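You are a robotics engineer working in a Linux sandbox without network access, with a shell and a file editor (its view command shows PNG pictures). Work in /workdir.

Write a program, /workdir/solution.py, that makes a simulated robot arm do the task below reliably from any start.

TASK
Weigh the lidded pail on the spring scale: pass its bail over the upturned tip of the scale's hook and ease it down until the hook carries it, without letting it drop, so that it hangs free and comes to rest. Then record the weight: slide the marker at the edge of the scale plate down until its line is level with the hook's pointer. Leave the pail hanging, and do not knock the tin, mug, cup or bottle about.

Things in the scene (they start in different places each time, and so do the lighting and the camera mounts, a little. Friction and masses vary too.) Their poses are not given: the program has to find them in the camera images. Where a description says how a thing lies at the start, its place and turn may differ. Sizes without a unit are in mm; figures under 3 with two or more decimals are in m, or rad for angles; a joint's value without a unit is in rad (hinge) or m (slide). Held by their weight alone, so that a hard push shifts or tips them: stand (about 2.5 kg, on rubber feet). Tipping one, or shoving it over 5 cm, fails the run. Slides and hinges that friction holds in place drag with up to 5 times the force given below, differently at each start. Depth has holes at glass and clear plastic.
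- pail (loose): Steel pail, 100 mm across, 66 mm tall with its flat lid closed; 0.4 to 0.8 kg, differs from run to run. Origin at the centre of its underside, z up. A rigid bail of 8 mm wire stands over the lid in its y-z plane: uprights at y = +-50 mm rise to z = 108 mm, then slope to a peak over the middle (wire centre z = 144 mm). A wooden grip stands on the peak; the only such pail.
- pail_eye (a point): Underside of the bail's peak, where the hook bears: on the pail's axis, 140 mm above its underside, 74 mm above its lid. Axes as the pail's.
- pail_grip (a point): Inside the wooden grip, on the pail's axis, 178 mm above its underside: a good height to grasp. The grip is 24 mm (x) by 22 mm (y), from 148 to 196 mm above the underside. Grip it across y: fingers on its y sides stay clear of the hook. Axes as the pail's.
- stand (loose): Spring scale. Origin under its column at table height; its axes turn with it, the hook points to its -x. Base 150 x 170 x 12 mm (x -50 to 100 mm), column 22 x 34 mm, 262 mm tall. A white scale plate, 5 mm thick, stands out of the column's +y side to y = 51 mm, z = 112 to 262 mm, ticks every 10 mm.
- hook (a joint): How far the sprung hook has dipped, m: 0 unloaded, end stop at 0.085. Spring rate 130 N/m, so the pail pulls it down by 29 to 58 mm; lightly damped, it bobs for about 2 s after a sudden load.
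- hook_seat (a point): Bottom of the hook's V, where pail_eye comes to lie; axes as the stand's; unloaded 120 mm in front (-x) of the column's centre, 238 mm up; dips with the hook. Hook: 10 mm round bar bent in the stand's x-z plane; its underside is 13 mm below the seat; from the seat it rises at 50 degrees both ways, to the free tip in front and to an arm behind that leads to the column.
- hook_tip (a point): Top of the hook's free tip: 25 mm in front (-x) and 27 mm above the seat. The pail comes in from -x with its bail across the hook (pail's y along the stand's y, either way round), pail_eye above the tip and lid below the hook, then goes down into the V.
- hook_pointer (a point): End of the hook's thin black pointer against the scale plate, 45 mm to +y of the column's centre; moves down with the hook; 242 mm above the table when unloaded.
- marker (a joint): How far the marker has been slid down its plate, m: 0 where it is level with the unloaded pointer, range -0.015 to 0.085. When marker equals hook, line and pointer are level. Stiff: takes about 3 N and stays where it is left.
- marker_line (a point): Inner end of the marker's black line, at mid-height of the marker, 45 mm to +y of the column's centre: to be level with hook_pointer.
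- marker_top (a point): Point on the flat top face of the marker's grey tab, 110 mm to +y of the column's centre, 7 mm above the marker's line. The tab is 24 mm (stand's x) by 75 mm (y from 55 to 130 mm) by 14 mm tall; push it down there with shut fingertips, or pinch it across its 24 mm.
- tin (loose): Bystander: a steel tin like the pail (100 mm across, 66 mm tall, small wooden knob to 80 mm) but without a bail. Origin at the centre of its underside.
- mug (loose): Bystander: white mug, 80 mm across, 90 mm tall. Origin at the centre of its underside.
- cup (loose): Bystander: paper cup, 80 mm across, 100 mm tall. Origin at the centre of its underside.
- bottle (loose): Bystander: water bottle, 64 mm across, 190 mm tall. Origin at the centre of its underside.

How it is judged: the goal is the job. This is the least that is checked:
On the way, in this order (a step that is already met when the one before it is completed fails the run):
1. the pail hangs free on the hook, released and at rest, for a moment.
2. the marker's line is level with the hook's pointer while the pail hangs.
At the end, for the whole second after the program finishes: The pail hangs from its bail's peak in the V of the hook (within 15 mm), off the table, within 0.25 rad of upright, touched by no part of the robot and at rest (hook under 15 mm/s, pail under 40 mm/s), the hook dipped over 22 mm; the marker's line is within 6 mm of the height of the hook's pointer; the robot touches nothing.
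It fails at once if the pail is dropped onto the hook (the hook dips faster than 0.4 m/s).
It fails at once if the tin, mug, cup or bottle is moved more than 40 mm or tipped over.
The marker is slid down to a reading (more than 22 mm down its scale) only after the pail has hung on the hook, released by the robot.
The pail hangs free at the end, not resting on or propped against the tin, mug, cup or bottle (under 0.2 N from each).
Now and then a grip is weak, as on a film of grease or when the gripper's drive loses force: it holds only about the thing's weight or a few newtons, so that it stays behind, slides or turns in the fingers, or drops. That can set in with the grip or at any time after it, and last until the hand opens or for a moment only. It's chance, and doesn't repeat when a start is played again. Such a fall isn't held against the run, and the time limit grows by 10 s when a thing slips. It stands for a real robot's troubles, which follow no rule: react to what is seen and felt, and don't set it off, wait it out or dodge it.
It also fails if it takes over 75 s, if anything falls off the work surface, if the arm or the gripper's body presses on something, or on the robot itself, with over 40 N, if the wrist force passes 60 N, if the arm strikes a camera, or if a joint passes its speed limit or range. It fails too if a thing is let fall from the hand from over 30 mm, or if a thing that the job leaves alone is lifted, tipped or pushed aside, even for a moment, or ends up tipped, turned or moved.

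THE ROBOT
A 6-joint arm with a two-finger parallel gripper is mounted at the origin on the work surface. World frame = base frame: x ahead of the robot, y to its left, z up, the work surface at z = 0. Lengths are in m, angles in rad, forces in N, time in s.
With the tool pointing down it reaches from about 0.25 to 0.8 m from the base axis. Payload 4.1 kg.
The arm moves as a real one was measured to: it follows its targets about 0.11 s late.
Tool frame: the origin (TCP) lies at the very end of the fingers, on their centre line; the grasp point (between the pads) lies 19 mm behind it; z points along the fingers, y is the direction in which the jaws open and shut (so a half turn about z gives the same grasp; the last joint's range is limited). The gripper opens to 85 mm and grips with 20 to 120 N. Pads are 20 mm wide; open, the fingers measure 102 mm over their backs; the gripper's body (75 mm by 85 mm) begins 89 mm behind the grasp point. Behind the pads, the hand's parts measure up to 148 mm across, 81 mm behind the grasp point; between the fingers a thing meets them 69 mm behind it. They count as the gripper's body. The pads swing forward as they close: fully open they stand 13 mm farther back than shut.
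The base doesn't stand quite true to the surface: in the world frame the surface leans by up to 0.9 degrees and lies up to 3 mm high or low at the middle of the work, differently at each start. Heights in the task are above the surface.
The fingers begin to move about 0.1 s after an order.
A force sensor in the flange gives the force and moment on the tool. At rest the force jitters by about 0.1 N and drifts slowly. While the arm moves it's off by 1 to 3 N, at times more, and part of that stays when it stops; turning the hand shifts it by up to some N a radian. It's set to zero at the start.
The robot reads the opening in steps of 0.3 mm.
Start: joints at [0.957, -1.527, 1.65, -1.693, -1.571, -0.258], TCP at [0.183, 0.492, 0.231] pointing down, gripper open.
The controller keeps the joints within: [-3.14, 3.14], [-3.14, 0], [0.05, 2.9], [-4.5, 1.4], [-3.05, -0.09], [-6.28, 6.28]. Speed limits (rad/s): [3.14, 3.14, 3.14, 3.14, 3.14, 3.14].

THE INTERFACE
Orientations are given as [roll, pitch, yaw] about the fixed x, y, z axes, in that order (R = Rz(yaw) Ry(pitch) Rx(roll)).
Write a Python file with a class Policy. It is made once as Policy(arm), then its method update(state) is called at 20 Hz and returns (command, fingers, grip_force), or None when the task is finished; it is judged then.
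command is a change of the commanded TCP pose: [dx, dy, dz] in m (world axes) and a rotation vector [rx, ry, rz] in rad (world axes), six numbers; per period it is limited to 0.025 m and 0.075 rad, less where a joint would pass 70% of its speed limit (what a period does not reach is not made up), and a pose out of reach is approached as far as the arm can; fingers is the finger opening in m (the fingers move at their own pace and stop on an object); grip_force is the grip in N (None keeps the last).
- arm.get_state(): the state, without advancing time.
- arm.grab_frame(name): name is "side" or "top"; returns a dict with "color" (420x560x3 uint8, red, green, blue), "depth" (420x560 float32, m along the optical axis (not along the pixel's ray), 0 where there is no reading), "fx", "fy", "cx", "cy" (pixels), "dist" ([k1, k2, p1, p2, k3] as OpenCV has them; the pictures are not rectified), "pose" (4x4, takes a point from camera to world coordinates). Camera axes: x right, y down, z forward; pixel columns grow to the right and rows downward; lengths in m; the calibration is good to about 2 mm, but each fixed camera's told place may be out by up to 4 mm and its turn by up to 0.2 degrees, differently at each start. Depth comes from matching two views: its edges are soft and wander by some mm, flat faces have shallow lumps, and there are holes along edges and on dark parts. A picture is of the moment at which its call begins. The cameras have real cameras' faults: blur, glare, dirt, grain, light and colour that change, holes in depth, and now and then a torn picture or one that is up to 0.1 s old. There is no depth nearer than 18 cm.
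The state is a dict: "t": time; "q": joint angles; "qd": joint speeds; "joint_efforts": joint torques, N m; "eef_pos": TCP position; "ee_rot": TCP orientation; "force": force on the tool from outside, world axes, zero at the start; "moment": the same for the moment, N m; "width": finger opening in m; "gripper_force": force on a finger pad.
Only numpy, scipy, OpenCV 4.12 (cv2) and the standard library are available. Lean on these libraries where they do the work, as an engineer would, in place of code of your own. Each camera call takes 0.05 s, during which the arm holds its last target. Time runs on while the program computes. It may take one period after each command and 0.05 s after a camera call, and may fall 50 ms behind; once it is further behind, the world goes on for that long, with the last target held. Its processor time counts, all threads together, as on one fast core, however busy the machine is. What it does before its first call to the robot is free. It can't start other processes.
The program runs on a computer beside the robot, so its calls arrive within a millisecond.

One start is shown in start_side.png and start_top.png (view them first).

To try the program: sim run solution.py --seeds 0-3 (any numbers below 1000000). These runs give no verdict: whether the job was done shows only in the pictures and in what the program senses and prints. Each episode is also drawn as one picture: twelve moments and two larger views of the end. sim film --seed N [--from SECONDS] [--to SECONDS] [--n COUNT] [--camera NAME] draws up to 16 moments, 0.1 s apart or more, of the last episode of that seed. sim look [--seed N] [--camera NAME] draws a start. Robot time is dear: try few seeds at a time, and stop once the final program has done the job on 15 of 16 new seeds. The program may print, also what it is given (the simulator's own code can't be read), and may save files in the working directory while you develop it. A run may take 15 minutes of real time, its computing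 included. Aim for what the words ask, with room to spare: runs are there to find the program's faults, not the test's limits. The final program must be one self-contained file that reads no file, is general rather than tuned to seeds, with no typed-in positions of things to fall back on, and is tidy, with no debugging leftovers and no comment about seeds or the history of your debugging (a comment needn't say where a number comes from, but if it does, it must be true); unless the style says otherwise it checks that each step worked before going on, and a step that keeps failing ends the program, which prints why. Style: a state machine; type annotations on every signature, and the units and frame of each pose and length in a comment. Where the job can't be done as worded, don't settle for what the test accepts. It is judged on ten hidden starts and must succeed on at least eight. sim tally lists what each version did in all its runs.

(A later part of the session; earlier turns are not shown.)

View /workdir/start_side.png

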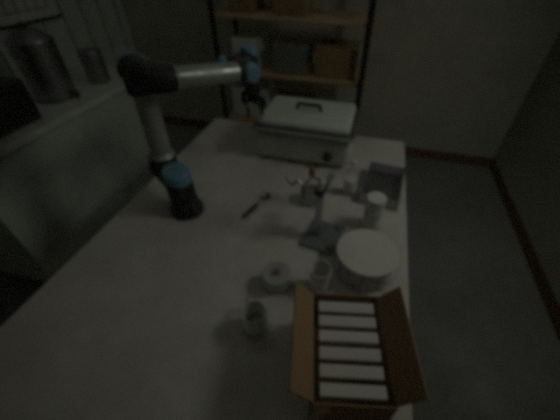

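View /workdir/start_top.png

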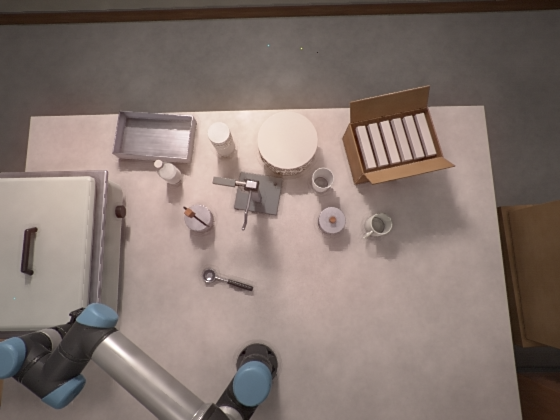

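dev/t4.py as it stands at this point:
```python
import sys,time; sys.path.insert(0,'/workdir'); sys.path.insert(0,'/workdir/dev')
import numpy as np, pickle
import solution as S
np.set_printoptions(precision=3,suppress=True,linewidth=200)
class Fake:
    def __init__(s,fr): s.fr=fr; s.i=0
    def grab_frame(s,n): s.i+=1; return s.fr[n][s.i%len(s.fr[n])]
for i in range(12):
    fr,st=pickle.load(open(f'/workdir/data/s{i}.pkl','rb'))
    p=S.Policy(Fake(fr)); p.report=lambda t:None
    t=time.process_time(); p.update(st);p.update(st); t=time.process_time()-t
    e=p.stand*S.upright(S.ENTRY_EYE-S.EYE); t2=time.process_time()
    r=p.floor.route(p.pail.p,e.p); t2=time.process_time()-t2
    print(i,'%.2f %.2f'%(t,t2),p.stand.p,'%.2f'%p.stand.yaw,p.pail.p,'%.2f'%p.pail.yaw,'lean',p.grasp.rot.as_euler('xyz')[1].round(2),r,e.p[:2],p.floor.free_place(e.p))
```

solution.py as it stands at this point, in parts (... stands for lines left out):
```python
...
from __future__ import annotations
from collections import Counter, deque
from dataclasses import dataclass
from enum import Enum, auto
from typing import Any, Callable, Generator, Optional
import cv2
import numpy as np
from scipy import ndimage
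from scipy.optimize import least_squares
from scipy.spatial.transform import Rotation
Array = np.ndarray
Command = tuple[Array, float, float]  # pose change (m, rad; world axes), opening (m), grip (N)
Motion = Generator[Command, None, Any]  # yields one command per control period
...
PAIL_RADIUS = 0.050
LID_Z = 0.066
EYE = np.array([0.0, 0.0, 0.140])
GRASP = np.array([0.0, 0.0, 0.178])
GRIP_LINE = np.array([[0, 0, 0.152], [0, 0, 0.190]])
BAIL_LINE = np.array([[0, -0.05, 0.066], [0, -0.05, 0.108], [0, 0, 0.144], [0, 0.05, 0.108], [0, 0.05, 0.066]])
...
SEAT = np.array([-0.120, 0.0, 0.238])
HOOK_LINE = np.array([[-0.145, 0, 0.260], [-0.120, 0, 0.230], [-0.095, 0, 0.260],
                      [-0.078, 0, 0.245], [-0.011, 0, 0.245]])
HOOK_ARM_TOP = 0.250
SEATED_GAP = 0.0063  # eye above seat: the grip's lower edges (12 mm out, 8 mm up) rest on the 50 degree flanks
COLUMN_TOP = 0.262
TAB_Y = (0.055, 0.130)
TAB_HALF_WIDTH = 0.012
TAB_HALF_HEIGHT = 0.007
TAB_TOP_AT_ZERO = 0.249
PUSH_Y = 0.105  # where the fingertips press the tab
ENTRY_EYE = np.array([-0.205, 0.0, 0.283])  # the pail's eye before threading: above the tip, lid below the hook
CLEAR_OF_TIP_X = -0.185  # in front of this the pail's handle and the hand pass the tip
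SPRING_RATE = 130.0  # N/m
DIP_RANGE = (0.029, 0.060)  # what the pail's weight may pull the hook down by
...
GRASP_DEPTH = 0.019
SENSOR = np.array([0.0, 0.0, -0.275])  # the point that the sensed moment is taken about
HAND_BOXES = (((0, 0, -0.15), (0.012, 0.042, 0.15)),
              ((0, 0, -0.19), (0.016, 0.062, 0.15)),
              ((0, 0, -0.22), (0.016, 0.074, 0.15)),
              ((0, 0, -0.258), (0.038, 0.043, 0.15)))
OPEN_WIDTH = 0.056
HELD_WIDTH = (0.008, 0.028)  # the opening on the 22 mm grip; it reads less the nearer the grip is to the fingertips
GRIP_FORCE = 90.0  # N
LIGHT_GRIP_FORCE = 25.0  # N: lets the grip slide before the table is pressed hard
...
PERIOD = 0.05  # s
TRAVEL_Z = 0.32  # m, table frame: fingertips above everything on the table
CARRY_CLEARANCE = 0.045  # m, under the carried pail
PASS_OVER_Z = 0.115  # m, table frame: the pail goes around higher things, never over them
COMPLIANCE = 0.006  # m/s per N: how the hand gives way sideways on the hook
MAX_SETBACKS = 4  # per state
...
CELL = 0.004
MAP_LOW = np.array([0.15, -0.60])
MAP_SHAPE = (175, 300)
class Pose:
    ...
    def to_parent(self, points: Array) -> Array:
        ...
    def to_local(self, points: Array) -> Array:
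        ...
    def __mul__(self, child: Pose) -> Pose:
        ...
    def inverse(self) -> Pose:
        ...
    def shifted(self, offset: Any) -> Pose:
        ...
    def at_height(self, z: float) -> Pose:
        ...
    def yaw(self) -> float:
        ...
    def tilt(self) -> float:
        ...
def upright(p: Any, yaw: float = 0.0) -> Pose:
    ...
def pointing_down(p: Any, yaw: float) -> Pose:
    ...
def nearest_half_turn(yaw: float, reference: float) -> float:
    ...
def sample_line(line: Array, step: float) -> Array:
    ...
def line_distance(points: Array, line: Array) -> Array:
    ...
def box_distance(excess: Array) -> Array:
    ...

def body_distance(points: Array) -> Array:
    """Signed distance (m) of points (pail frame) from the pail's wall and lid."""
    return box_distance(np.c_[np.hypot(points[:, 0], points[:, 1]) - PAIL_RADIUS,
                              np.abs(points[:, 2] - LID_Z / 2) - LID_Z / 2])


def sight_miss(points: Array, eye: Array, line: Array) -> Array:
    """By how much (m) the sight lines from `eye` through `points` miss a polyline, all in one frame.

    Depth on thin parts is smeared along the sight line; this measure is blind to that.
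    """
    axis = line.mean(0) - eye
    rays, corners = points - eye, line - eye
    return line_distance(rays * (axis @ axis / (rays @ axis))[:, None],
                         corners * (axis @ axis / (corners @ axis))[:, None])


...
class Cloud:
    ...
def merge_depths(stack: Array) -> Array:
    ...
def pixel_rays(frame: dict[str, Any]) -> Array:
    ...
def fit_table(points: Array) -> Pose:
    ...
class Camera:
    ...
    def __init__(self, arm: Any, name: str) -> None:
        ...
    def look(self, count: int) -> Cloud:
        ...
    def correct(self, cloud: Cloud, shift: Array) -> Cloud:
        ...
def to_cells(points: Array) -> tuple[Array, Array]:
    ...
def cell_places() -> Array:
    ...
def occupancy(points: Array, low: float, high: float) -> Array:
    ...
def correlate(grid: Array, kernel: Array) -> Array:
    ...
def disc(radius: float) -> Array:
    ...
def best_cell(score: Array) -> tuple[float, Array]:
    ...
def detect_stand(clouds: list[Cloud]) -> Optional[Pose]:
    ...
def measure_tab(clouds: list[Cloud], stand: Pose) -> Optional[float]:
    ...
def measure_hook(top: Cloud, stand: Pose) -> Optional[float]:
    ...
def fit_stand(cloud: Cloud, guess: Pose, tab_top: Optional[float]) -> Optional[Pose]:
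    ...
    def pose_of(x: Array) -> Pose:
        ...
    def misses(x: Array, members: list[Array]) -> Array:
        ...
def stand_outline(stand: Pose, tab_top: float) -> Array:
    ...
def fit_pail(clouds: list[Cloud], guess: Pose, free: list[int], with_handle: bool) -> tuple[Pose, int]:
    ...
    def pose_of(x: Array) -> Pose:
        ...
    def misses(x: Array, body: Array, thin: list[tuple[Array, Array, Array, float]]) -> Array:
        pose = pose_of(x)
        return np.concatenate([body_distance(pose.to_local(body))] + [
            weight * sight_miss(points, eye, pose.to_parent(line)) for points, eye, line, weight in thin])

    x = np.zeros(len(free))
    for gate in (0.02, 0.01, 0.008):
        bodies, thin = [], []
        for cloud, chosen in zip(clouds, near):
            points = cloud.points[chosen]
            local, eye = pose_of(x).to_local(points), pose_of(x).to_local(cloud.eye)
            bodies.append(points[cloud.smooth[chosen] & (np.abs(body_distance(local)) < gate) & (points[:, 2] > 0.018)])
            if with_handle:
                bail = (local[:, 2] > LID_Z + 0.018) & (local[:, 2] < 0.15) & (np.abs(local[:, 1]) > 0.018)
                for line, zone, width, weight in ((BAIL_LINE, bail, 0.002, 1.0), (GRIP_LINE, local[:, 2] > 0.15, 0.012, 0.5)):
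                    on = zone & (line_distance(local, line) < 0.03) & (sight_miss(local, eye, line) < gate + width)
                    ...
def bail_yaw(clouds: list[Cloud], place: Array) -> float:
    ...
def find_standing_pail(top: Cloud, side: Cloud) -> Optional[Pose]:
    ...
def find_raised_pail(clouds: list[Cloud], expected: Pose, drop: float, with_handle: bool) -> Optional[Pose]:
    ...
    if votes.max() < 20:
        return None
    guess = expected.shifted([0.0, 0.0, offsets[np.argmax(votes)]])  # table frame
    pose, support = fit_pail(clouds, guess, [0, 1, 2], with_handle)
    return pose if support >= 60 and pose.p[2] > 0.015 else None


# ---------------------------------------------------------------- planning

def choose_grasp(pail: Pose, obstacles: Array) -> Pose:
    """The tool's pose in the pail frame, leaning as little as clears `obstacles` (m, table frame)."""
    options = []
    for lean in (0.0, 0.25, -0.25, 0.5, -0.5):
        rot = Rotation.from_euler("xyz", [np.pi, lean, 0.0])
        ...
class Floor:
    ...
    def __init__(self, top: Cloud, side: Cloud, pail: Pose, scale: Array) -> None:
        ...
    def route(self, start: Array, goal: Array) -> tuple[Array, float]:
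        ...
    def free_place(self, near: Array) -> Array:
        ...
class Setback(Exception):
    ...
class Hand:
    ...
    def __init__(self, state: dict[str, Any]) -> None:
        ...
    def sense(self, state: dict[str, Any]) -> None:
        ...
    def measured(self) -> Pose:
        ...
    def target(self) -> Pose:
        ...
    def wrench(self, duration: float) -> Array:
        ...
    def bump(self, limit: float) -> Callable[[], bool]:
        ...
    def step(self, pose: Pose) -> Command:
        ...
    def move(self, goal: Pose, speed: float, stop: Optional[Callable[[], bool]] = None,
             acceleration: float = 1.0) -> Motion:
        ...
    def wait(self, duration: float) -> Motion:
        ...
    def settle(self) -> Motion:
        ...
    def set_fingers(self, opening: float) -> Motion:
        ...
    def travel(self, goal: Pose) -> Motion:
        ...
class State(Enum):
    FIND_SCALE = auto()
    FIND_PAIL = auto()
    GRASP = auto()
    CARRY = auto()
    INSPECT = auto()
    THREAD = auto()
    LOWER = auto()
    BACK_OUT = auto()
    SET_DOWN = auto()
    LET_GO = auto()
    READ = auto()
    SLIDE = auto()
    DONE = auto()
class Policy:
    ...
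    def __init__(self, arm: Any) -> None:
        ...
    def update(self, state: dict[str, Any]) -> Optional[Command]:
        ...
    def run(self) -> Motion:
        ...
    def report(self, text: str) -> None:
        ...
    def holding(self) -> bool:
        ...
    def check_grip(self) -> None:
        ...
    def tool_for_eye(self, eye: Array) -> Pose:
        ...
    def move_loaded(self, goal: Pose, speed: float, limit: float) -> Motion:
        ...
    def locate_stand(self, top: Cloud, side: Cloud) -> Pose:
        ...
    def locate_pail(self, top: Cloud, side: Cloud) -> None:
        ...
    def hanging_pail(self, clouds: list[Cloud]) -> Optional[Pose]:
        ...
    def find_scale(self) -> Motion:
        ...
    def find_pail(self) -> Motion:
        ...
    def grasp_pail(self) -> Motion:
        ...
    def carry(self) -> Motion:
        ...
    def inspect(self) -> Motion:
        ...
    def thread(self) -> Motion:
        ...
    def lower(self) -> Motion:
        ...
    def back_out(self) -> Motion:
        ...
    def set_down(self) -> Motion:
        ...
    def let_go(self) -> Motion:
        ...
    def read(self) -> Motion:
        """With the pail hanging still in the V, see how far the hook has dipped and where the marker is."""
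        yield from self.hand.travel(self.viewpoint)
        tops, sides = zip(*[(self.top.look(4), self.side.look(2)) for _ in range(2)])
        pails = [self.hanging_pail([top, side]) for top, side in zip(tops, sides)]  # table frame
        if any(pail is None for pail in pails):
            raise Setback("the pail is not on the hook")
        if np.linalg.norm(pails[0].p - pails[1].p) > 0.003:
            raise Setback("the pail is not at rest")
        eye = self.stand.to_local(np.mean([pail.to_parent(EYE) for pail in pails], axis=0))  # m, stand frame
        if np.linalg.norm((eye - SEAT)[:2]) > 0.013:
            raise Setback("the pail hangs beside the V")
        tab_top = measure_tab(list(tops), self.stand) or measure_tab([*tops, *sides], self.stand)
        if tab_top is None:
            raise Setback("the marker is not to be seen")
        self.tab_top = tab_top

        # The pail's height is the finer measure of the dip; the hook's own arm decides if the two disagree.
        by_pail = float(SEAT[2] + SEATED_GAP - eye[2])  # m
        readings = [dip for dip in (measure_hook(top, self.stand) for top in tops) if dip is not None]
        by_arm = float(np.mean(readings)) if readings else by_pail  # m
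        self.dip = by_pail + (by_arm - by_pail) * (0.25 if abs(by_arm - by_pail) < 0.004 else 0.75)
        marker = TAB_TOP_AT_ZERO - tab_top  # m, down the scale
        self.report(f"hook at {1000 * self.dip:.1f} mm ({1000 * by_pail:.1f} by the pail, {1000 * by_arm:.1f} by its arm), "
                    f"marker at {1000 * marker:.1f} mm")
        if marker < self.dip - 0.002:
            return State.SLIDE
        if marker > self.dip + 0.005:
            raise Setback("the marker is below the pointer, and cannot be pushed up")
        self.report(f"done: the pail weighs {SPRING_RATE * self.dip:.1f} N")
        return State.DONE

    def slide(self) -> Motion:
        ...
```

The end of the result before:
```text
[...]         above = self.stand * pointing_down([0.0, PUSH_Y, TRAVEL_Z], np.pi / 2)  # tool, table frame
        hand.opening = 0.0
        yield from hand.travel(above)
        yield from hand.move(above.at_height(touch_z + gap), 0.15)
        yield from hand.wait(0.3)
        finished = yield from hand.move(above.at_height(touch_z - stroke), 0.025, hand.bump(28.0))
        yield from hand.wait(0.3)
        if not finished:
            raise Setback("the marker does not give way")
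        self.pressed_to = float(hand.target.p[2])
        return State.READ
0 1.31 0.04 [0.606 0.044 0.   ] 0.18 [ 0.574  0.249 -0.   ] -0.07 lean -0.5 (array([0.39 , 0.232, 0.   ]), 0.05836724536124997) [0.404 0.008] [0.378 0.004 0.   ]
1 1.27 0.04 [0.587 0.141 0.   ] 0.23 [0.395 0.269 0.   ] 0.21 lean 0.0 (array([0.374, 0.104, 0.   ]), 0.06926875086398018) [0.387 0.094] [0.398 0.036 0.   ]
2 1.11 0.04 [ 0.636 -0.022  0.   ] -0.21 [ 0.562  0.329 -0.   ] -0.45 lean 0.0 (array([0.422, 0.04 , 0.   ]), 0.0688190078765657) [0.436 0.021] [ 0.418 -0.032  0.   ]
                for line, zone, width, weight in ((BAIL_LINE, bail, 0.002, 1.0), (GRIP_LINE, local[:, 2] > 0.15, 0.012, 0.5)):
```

```bash
cd /workdir; python3 - <<'E'
import re
s=open('solution.py').read()
def rep(a,b,n=1):
    global s
    assert s.count(a)==n,(a,s.count(a))
    s=s.replace(a,b)
k=s.index("# ---------------------------------------------------------------- planning")
j=s.index("def sight_miss")
s=s[:j]+re.sub(r'\beye\b','lens',s[j:k])+s[k:]
rep('''        if np.linalg.norm((eye - SEAT)[:2]) > 0.013:
''','''        off_centre = np.linalg.norm((eye - SEAT)[:2])  # m
        if off_centre > 0.013:
''')
rep("the hook's own arm decides if the two disagree.","off centre the pail may ride high on a flank.")
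rep('''        self.dip = by_pail + (by_arm - by_pail) * (0.25 if abs(by_arm - by_pail) < 0.004 else 0.75)
''','''        if off_centre > 0.005 and by_arm > by_pail + 0.003:
            self.dip = by_arm
        else:
            self.dip = by_pail + 0.25 * float(np.clip(by_arm - by_pail, -0.004, 0.004))
''')
rep('''                for line, zone, width, weight in ((BAIL_LINE, bail, 0.002, 1.0), (GRIP_LINE, local[:, 2] > 0.15, 0.012, 0.5)):
''','''                grip = local[:, 2] > 0.15
                for line, zone, width, weight in ((BAIL_LINE, bail, 0.002, 1.0), (GRIP_LINE, grip, 0.012, 0.5)):
''')
open('solution.py','w').write(s)
E
sed -n '/^def fit_stand/,/^class Setback/p' solution.py; python3 dev/t4.py | head -2; time sim run solution.py --seeds 100-107 > logs/a.txt; grep -vE ' s  [A-Z_]+$' logs/a.txt
```

```text
def fit_stand(cloud: Cloud, guess: Pose, tab_top: Optional[float]) -> Optional[Pose]:
    """Refine the stand's pose (table frame) on the unloaded hook.

    With the tab's height `tab_top` (m) the tab is used too; without it the yaw is kept.
    """
    parts = [(HOOK_LINE, 0.012, 1.0)]  # centre line (m, stand frame), half width with blur (m), weight
    if tab_top is not None:
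        parts.append((np.array([[0.0, y, tab_top - TAB_HALF_HEIGHT] for y in (TAB_Y[0], TAB_Y[1] + 0.01)]), 0.019, 0.4))
    points = cloud.points[np.linalg.norm(cloud.points - guess.to_parent(HOOK_LINE[-1]), axis=1) < 0.17]

    def pose_of(x: Array) -> Pose:
        return upright([x[0], x[1], 0.0], x[2] if len(x) > 2 else guess.yaw)

    def misses(x: Array, members: list[Array]) -> Array:
        return np.concatenate([weight * sight_miss(member, cloud.lens, pose_of(x).to_parent(line))
                               for member, (line, _, weight) in zip(members, parts)])

    x = np.array([*guess.p[:2], guess.yaw])[:1 + len(parts)]
    for slack in (0.006, 0.0, 0.0):
        local, lens = pose_of(x).to_local(points), pose_of(x).to_local(cloud.lens)
        off_column = (local[:, 0] < -0.035) | (local[:, 1] > TAB_Y[0] + 0.005)
        members = [points[off_column & (line_distance(local, line) < 0.04) & (sight_miss(local, lens, line) < width + slack)]
                   for line, width, _ in parts]
        if min(map(len, members)) < 15:
            return None
        x = least_squares(misses, x, args=(members,), loss="soft_l1", f_scale=0.005, max_nfev=20,
                          x_scale=[1, 1, 10][:len(x)]).x
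    return pose_of(x)


def stand_outline(stand: Pose, tab_top: float) -> Array:
    """Points (m, table frame) on the high parts of the scale: hook, column top, plate and tab."""
    edges = [HOOK_LINE + [0.0, 0.0, 0.005]]
    for x in (-TAB_HALF_WIDTH, TAB_HALF_WIDTH):
        edges.append(np.array([[x, -0.02, COLUMN_TOP], [x, TAB_Y[0], COLUMN_TOP]]))
        edges += [np.array([[x, y, z] for y in TAB_Y]) for z in (tab_top, tab_top - 2 * TAB_HALF_HEIGHT)]
    return stand.to_parent(np.vstack([sample_line(edge, CELL) for edge in edges]))


# ---------------------------------------------------------------- finding the pail

def fit_pail(clouds: list[Cloud], guess: Pose, free: list[int], with_handle: bool) -> tuple[Pose, int]:
    """Refine the pail's pose (table frame); also returns how many points lie on its body.

    `free` picks what may change: 0-2 shifts along the table's axes, 3-5 turns about the pail's own.
    """
    middle = guess.to_parent(np.array([0.0, 0.0, 0.1]))  # m, table frame
    near = [np.linalg.norm(cloud.points - middle, axis=1) < 0.15 for cloud in clouds]

    def pose_of(x: Array) -> Pose:
        change = np.zeros(6)  # shift (m) and turn (in tens of rad, to match its scale)
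        change[free] = x
        return Pose(guess.p + change[:3], guess.rot * Rotation.from_rotvec(10.0 * change[3:]))

    def misses(x: Array, body: Array, thin: list[tuple[Array, Array, Array, float]]) -> Array:
        pose = pose_of(x)
        return np.concatenate([body_distance(pose.to_local(body))] + [
            weight * sight_miss(points, lens, pose.to_parent(line)) for points, lens, line, weight in thin])

    x = np.zeros(len(free))
    for gate in (0.02, 0.01, 0.008):
        bodies, thin = [], []
        for cloud, chosen in zip(clouds, near):
            points = cloud.points[chosen]
            local, lens = pose_of(x).to_local(points), pose_of(x).to_local(cloud.lens)
            bodies.append(points[cloud.smooth[chosen] & (np.abs(body_distance(local)) < gate) & (points[:, 2] > 0.018)])
            if with_handle:
                bail = (local[:, 2] > LID_Z + 0.018) & (local[:, 2] < 0.15) & (np.abs(local[:, 1]) > 0.018)
                grip = local[:, 2] > 0.15
                for line, zone, width, weight in ((BAIL_LINE, bail, 0.002, 1.0), (GRIP_LINE, grip, 0.012, 0.5)):
                    on = zone & (line_distance(local, line) < 0.03) & (sight_miss(local, lens, line) < gate + width)
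                    thin.append((points[on], cloud.lens, line, weight))
        body = np.vstack(bodies)
        if len(body) + sum(len(part[0]) for part in thin) < 20:
            return guess, 0
        x = least_squares(misses, x, args=(body, thin), loss="soft_l1", f_scale=0.004, x_scale=0.001, max_nfev=15).x
    return pose_of(x), len(body)


def bail_yaw(clouds: list[Cloud], place: Array) -> float:
    """Yaw (rad, table frame) of an upright pail at `place` (m, table frame), by a vote of the bail's points."""
    yaws = np.radians(np.arange(-90, 90, 4))
    votes = np.zeros(len(yaws))
    for cloud in clouds:
        x, y, z = (cloud.points - place).T
        points = cloud.points[(np.hypot(x, y) > 0.018) & (np.hypot(x, y) < 0.07) & (z > LID_Z + 0.018) & (z < 0.15)]
        for index, yaw in enumerate(yaws):
            miss = sight_miss(points, cloud.lens, upright(place, yaw).to_parent(BAIL_LINE))
            votes[index] += np.exp(-(miss / 0.005)**2).sum()
    return float(yaws[np.argmax(votes)])


def find_standing_pail(top: Cloud, side: Cloud) -> Optional[Pose]:
    """Pose (table frame) of the pail on the table: a lid-high disc with a lone knob high above it."""
    points = np.vstack([top.points, side.points[side.smooth]])
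    lid = correlate(occupancy(points, LID_Z - 0.012, LID_Z + 0.016), disc(PAIL_RADIUS))
    high = occupancy(np.vstack([top.points, side.points]), 0.165, 0.21)
    score, place = best_cell(lid * (correlate(high, disc(0.014)) - correlate(high, disc(0.045))))
    if score < 0.2:
        return None
    guess = upright(place, bail_yaw([top, side], place))  # table frame
    pose, support = fit_pail([top], guess, [0, 1, 2, 5], with_handle=True)
    clouds = [top] if support >= 120 else [top, side]
    leaning, support = fit_pail(clouds, pose, [0, 1, 2, 3, 4, 5], with_handle=True)
    if support < 60:
        return None
    return leaning if leaning.tilt > 0.07 else fit_pail(clouds, pose, [0, 1, 2, 5], with_handle=True)[0]


def find_raised_pail(clouds: list[Cloud], expected: Pose, drop: float, with_handle: bool) -> Optional[Pose]:
    """Pose (table frame) of a pail that is at `expected` (table frame) or up to `drop` (m) lower."""
    local = expected.to_local(np.vstack([cloud.points[cloud.smooth] for cloud in clouds]))
    heights = local[np.hypot(local[:, 0], local[:, 1]) < 0.8 * PAIL_RADIUS, 2] - LID_Z
    offsets = np.arange(-drop, 0.008, 0.002)  # m
    votes = (np.abs(heights[:, None] - offsets) < 0.005).sum(0)
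    if votes.max() < 20:
        return None
    guess = expected.shifted([0.0, 0.0, offsets[np.argmax(votes)]])  # table frame
    pose, support = fit_pail(clouds, guess, [0, 1, 2], with_handle)
    return pose if support >= 60 and pose.p[2] > 0.015 else None


# ---------------------------------------------------------------- planning

def choose_grasp(pail: Pose, obstacles: Array) -> Pose:
    """The tool's pose in the pail frame, leaning as little as clears `obstacles` (m, table frame)."""
    options = []
    for lean in (0.0, 0.25, -0.25, 0.5, -0.5):
        rot = Rotation.from_euler("xyz", [np.pi, lean, 0.0])
        grasp = Pose(GRASP + rot.apply([0.0, 0.0, GRASP_DEPTH]), rot)  # pail frame
        local = (pail * grasp).to_local(obstacles)
        clearance = min(box_distance(np.abs(local - centre) - half).min() for centre, half in HAND_BOXES)
        options.append((min(clearance, 0.012), grasp))
    return max(options, key=lambda option: option[0])[1]


class Floor:
    """What stands on the table besides the pail, as a plan-view map."""

    def __init__(self, top: Cloud, side: Cloud, pail: Pose, scale: Array) -> None:
        """`pail` (table frame) is left out; `scale` (m, table frame) is the stand's outline."""
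        rims = (top.points[:, 2] > 0.04) & (top.points[:, 2] < PASS_OVER_Z)  # thin, so never smooth
        points = np.vstack([top.points[top.smooth | rims], side.points[side.smooth]])
        points = points[np.linalg.norm(points[:, :2] - pail.p[:2], axis=1) > PAIL_RADIUS + 0.018]
        heights = np.zeros(MAP_SHAPE)
        np.maximum.at(heights, to_cells(points), points[:, 2])
        solid = ndimage.binary_opening(heights > 0.007, np.ones((2, 2)))
        self.heights = np.where(solid, heights, 0.0)  # m above the table
        self.heights[to_cells(scale)] = scale[:, 2]
        self.room = CELL * ndimage.distance_transform_edt(self.heights == 0)  # m to anything
        self.room_high = CELL * ndimage.distance_transform_edt(self.heights < PASS_OVER_Z)  # m to anything high

    def route(self, start: Array, goal: Array) -> tuple[Array, float]:
        """A corner on the way from `start` to `goal` (all m, table frame), and the height (m) to carry at."""
        corners = cell_places()[::4, ::4].reshape(-1, 2)
        corners = corners[(np.linalg.norm(corners, axis=1) > 0.3) & (np.linalg.norm(corners, axis=1) < 0.7)]
        share = np.linspace(0.0, 1.0, 30)[:, None, None]
        cost = np.zeros(len(corners))
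        for end in (start[:2], goal[:2]):
            path = end + share * (corners - end)
            cells = to_cells(path)
            crowding = (np.maximum(0.09 - self.room[cells], 0.0) / 0.02)**2
            crowding += (np.maximum(0.085 - self.room_high[cells], 0.0) / 0.005)**2
            crowding += (np.maximum(0.3 - np.linalg.norm(path, axis=2), 0.0) / 0.005)**2
            cost += np.linalg.norm(corners - end, axis=1) * (1.0 + crowding.mean(0))
        corner = corners[np.argmin(cost)]  # m, table frame
        places = cell_places().reshape(-1, 2)
        swept = line_distance(places, np.array([start[:2], corner + 1e-6, goal[:2]])) < PAIL_RADIUS + 0.015
        below = self.heights.ravel()[swept]
        return np.array([*corner, 0.0]), float(below[below < PASS_OVER_Z].max()) + CARRY_CLEARANCE

    def free_place(self, near: Array) -> Array:
        """The place (m, table frame) nearest to `near` with room to set the pail down."""
        places = cell_places()
        cost = np.linalg.norm(places - near[:2], axis=2)
        cost += 20.0 * np.maximum(0.068 - self.room, 0.0) + 20.0 * np.maximum(0.085 - self.room_high, 0.0)
        cost += 20.0 * np.maximum(0.32 - np.linalg.norm(places, axis=2), 0.0)
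        return best_cell(-cost)[1]


# ---------------------------------------------------------------- the arm

class Setback(Exception):
0 0.96 0.03 [0.606 0.044 0.   ] 0.18 [ 0.574  0.249 -0.   ] -0.07 lean -0.5 (array([0.39 , 0.232, 0.   ]), 0.05836724536124997) [0.404 0.008] [0.378 0.004 0.   ]
1 0.96 0.03 [0.587 0.141 0.   ] 0.23 [0.395 0.269 0.   ] 0.21 lean 0.0 (array([0.374, 0.104, 0.   ]), 0.06926875086398018) [0.387 0.094] [0.398 0.036 0.   ]
seed 100: ran (38.55 s, 0.45 s of it while the program computed)
  peaks (forces smoothed over 0.04 s; joint_speed as a share of its limit): {'wrist_N': 12.24, 'joint_speed': 0.46}
  printed:
      7.0 s  the pail feels like 7.6 N
      9.9 s  the pail is [ 4.9  0.3 -0.9] mm from where it was expected
     16.4 s  the hook takes 8.2 N
     20.3 s  hook at 57.4 mm (57.8 by the pail, 56.3 by its arm), marker at 9.6 mm
     29.0 s  hook at 57.4 mm (57.9 by the pail, 56.1 by its arm), marker at 48.9 mm
     36.5 s  hook at 57.4 mm (57.6 by the pail, 56.7 by its arm), marker at 58.1 mm
     36.5 s  done: the pail weighs 7.5 N
seed 101: ran (41.53 s, 0.28 s of it while the program computed)
  peaks (forces smoothed over 0.04 s; joint_speed as a share of its limit): {'wrist_N': 12.38, 'joint_speed': 0.5}
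  printed:
      6.8 s  the pail feels like 6.7 N
     13.3 s  the pail is [-1.   1.5 -0. ] mm from where it was expected
     19.5 s  the hook takes 7.8 N
     23.5 s  hook at 49.6 mm (49.6 by the pail, 49.6 by its arm), marker at 5.7 mm
     32.1 s  hook at 49.8 mm (49.8 by the pail, 50.0 by its arm), marker at 42.3 mm
     39.6 s  hook at 49.6 mm (49.6 by the pail, 49.4 by its arm), marker at 50.0 mm
     39.6 s  done: the pail weighs 6.4 N
seed 102: ran (38.89 s, 0.24 s of it while the program computed)
  peaks (forces smoothed over 0.04 s; joint_speed as a share of its limit): {'wrist_N': 11.42, 'joint_speed': 0.49}
  printed:
      6.8 s  the pail feels like 5.1 N
     10.9 s  the pail is [1.8 1.5 0.2] mm from where it was expected
     16.5 s  the hook takes 6.0 N
     20.6 s  hook at 35.9 mm (35.5 by the pail, 37.1 by its arm), marker at -0.6 mm
     29.1 s  hook at 35.5 mm (35.4 by the pail, 35.8 by its arm), marker at 25.9 mm
     36.9 s  hook at 35.9 mm (35.6 by the pail, 36.8 by its arm), marker at 35.7 mm
     36.9 s  done: the pail weighs 4.7 N
seed 103: ran (40.15 s, 0.25 s of it while the program computed)
  peaks (forces smoothed over 0.04 s; joint_speed as a share of its limit): {'wrist_N': 11.36, 'joint_speed': 0.47}
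  printed:
      7.0 s  the pail feels like 7.2 N
     10.7 s  the pail is [-4.7  6.6 -2.4] mm from where it was expected
     17.1 s  the hook takes 7.5 N
     21.1 s  hook at 52.1 mm (51.7 by the pail, 53.3 by its arm), marker at -7.7 mm
     30.3 s  hook at 52.1 mm (51.9 by the pail, 52.6 by its arm), marker at 37.5 mm
     38.2 s  hook at 51.9 mm (51.7 by the pail, 52.6 by its arm), marker at 52.5 mm
     38.2 s  done: the pail weighs 6.8 N
seed 104: ran (38.13 s, 0.23 s of it while the program computed)
  peaks (forces smoothed over 0.04 s; joint_speed as a share of its limit): {'wrist_N': 11.78, 'joint_speed': 0.46}
  printed:
      6.6 s  the pail feels like 4.9 N
     10.6 s  the pail is [-2.8  3.6  0.1] mm from where it was expected
     16.2 s  the hook takes 5.5 N
     20.1 s  hook at 36.8 mm (36.7 by the pail, 37.2 by its arm), marker at -4.1 mm
     28.6 s  hook at 36.5 mm (36.3 by the pail, 37.1 by its arm), marker at 27.9 mm
     36.2 s  hook at 37.0 mm (36.7 by the pail, 37.8 by its arm), marker at 36.2 mm
     36.2 s  done: the pail weighs 4.8 N
seed 105: ran (40.1 s, 0.3 s of it while the program computed)
  peaks (forces smoothed over 0.04 s; joint_speed as a share of its limit): {'wrist_N': 12.22, 'joint_speed': 0.46}
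  printed:
      7.0 s  the pail feels like 7.1 N
     10.6 s  the pail is [-2.3  4.7 -0.5] mm from where it was expected
     17.0 s  the hook takes 7.9 N
     21.0 s  hook at 52.0 mm (51.8 by the pail, 52.7 by its arm), marker at -9.0 mm
     30.4 s  hook at 52.4 mm (52.4 by the pail, 52.5 by its arm), marker at 43.9 mm
     38.1 s  hook at 52.2 mm (52.3 by the pail, 51.8 by its arm), marker at 52.7 mm
     38.1 s  done: the pail weighs 6.8 N
seed 106: ran (41.28 s, 0.42 s of it while the program computed)
  peaks (forces smoothed over 0.04 s; joint_speed as a share of its limit): {'wrist_N': 7.54, 'joint_speed': 0.47}
  printed:
      7.9 s  the pail feels like 7.1 N
     11.8 s  the pail is [ 0.1  3.2 -2.1] mm from where it was expected
     18.4 s  the hook takes 8.1 N
     22.5 s  hook at 50.3 mm (49.9 by the pail, 51.8 by its arm), marker at 5.3 mm
     31.5 s  hook at 50.9 mm (50.3 by the pail, 52.7 by its arm), marker at 44.6 mm
     39.3 s  hook at 50.4 mm (50.3 by the pail, 50.6 by its arm), marker at 51.2 mm
     39.3 s  done: the pail weighs 6.6 N
seed 107: ran (38.53 s, 0.33 s of it while the program computed)
  peaks (forces smoothed over 0.04 s; joint_speed as a share of its limit): {'wrist_N': 7.38, 'joint_speed': 0.47}
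  printed:
      7.2 s  the pail feels like 4.8 N
     11.3 s  the pail is [ 3.5  0.5 -0.3] mm from where it was expected
     16.8 s  the hook takes 5.6 N
     20.8 s  hook at 33.8 mm (33.7 by the pail, 33.9 by its arm), marker at -11.8 mm
     29.3 s  hook at 33.8 mm (33.7 by the pail, 34.1 by its arm), marker at 29.3 mm
     36.6 s  hook at 33.8 mm (33.6 by the pail, 34.6 by its arm), marker at 33.1 mm
     36.6 s  done: the pail weighs 4.4 N
seed 100 drawn, picture: /workdir/pics/film_34_100.png
seed 101 drawn, picture: /workdir/pics/film_34_101.png
seed 102 drawn, picture: /workdir/pics/film_34_102.png
seed 103 drawn, picture: /workdir/pics/film_34_103.png
seed 104 drawn, picture: /workdir/pics/film_34_104.png
seed 105 drawn, picture: /workdir/pics/film_34_105.png
seed 106 drawn, picture: /workdir/pics/film_34_106.png
seed 107 drawn, picture: /workdir/pics/film_34_107.png
8 run

real	7m45.317s
user	0m0.108s
sys	0m0.041s
```

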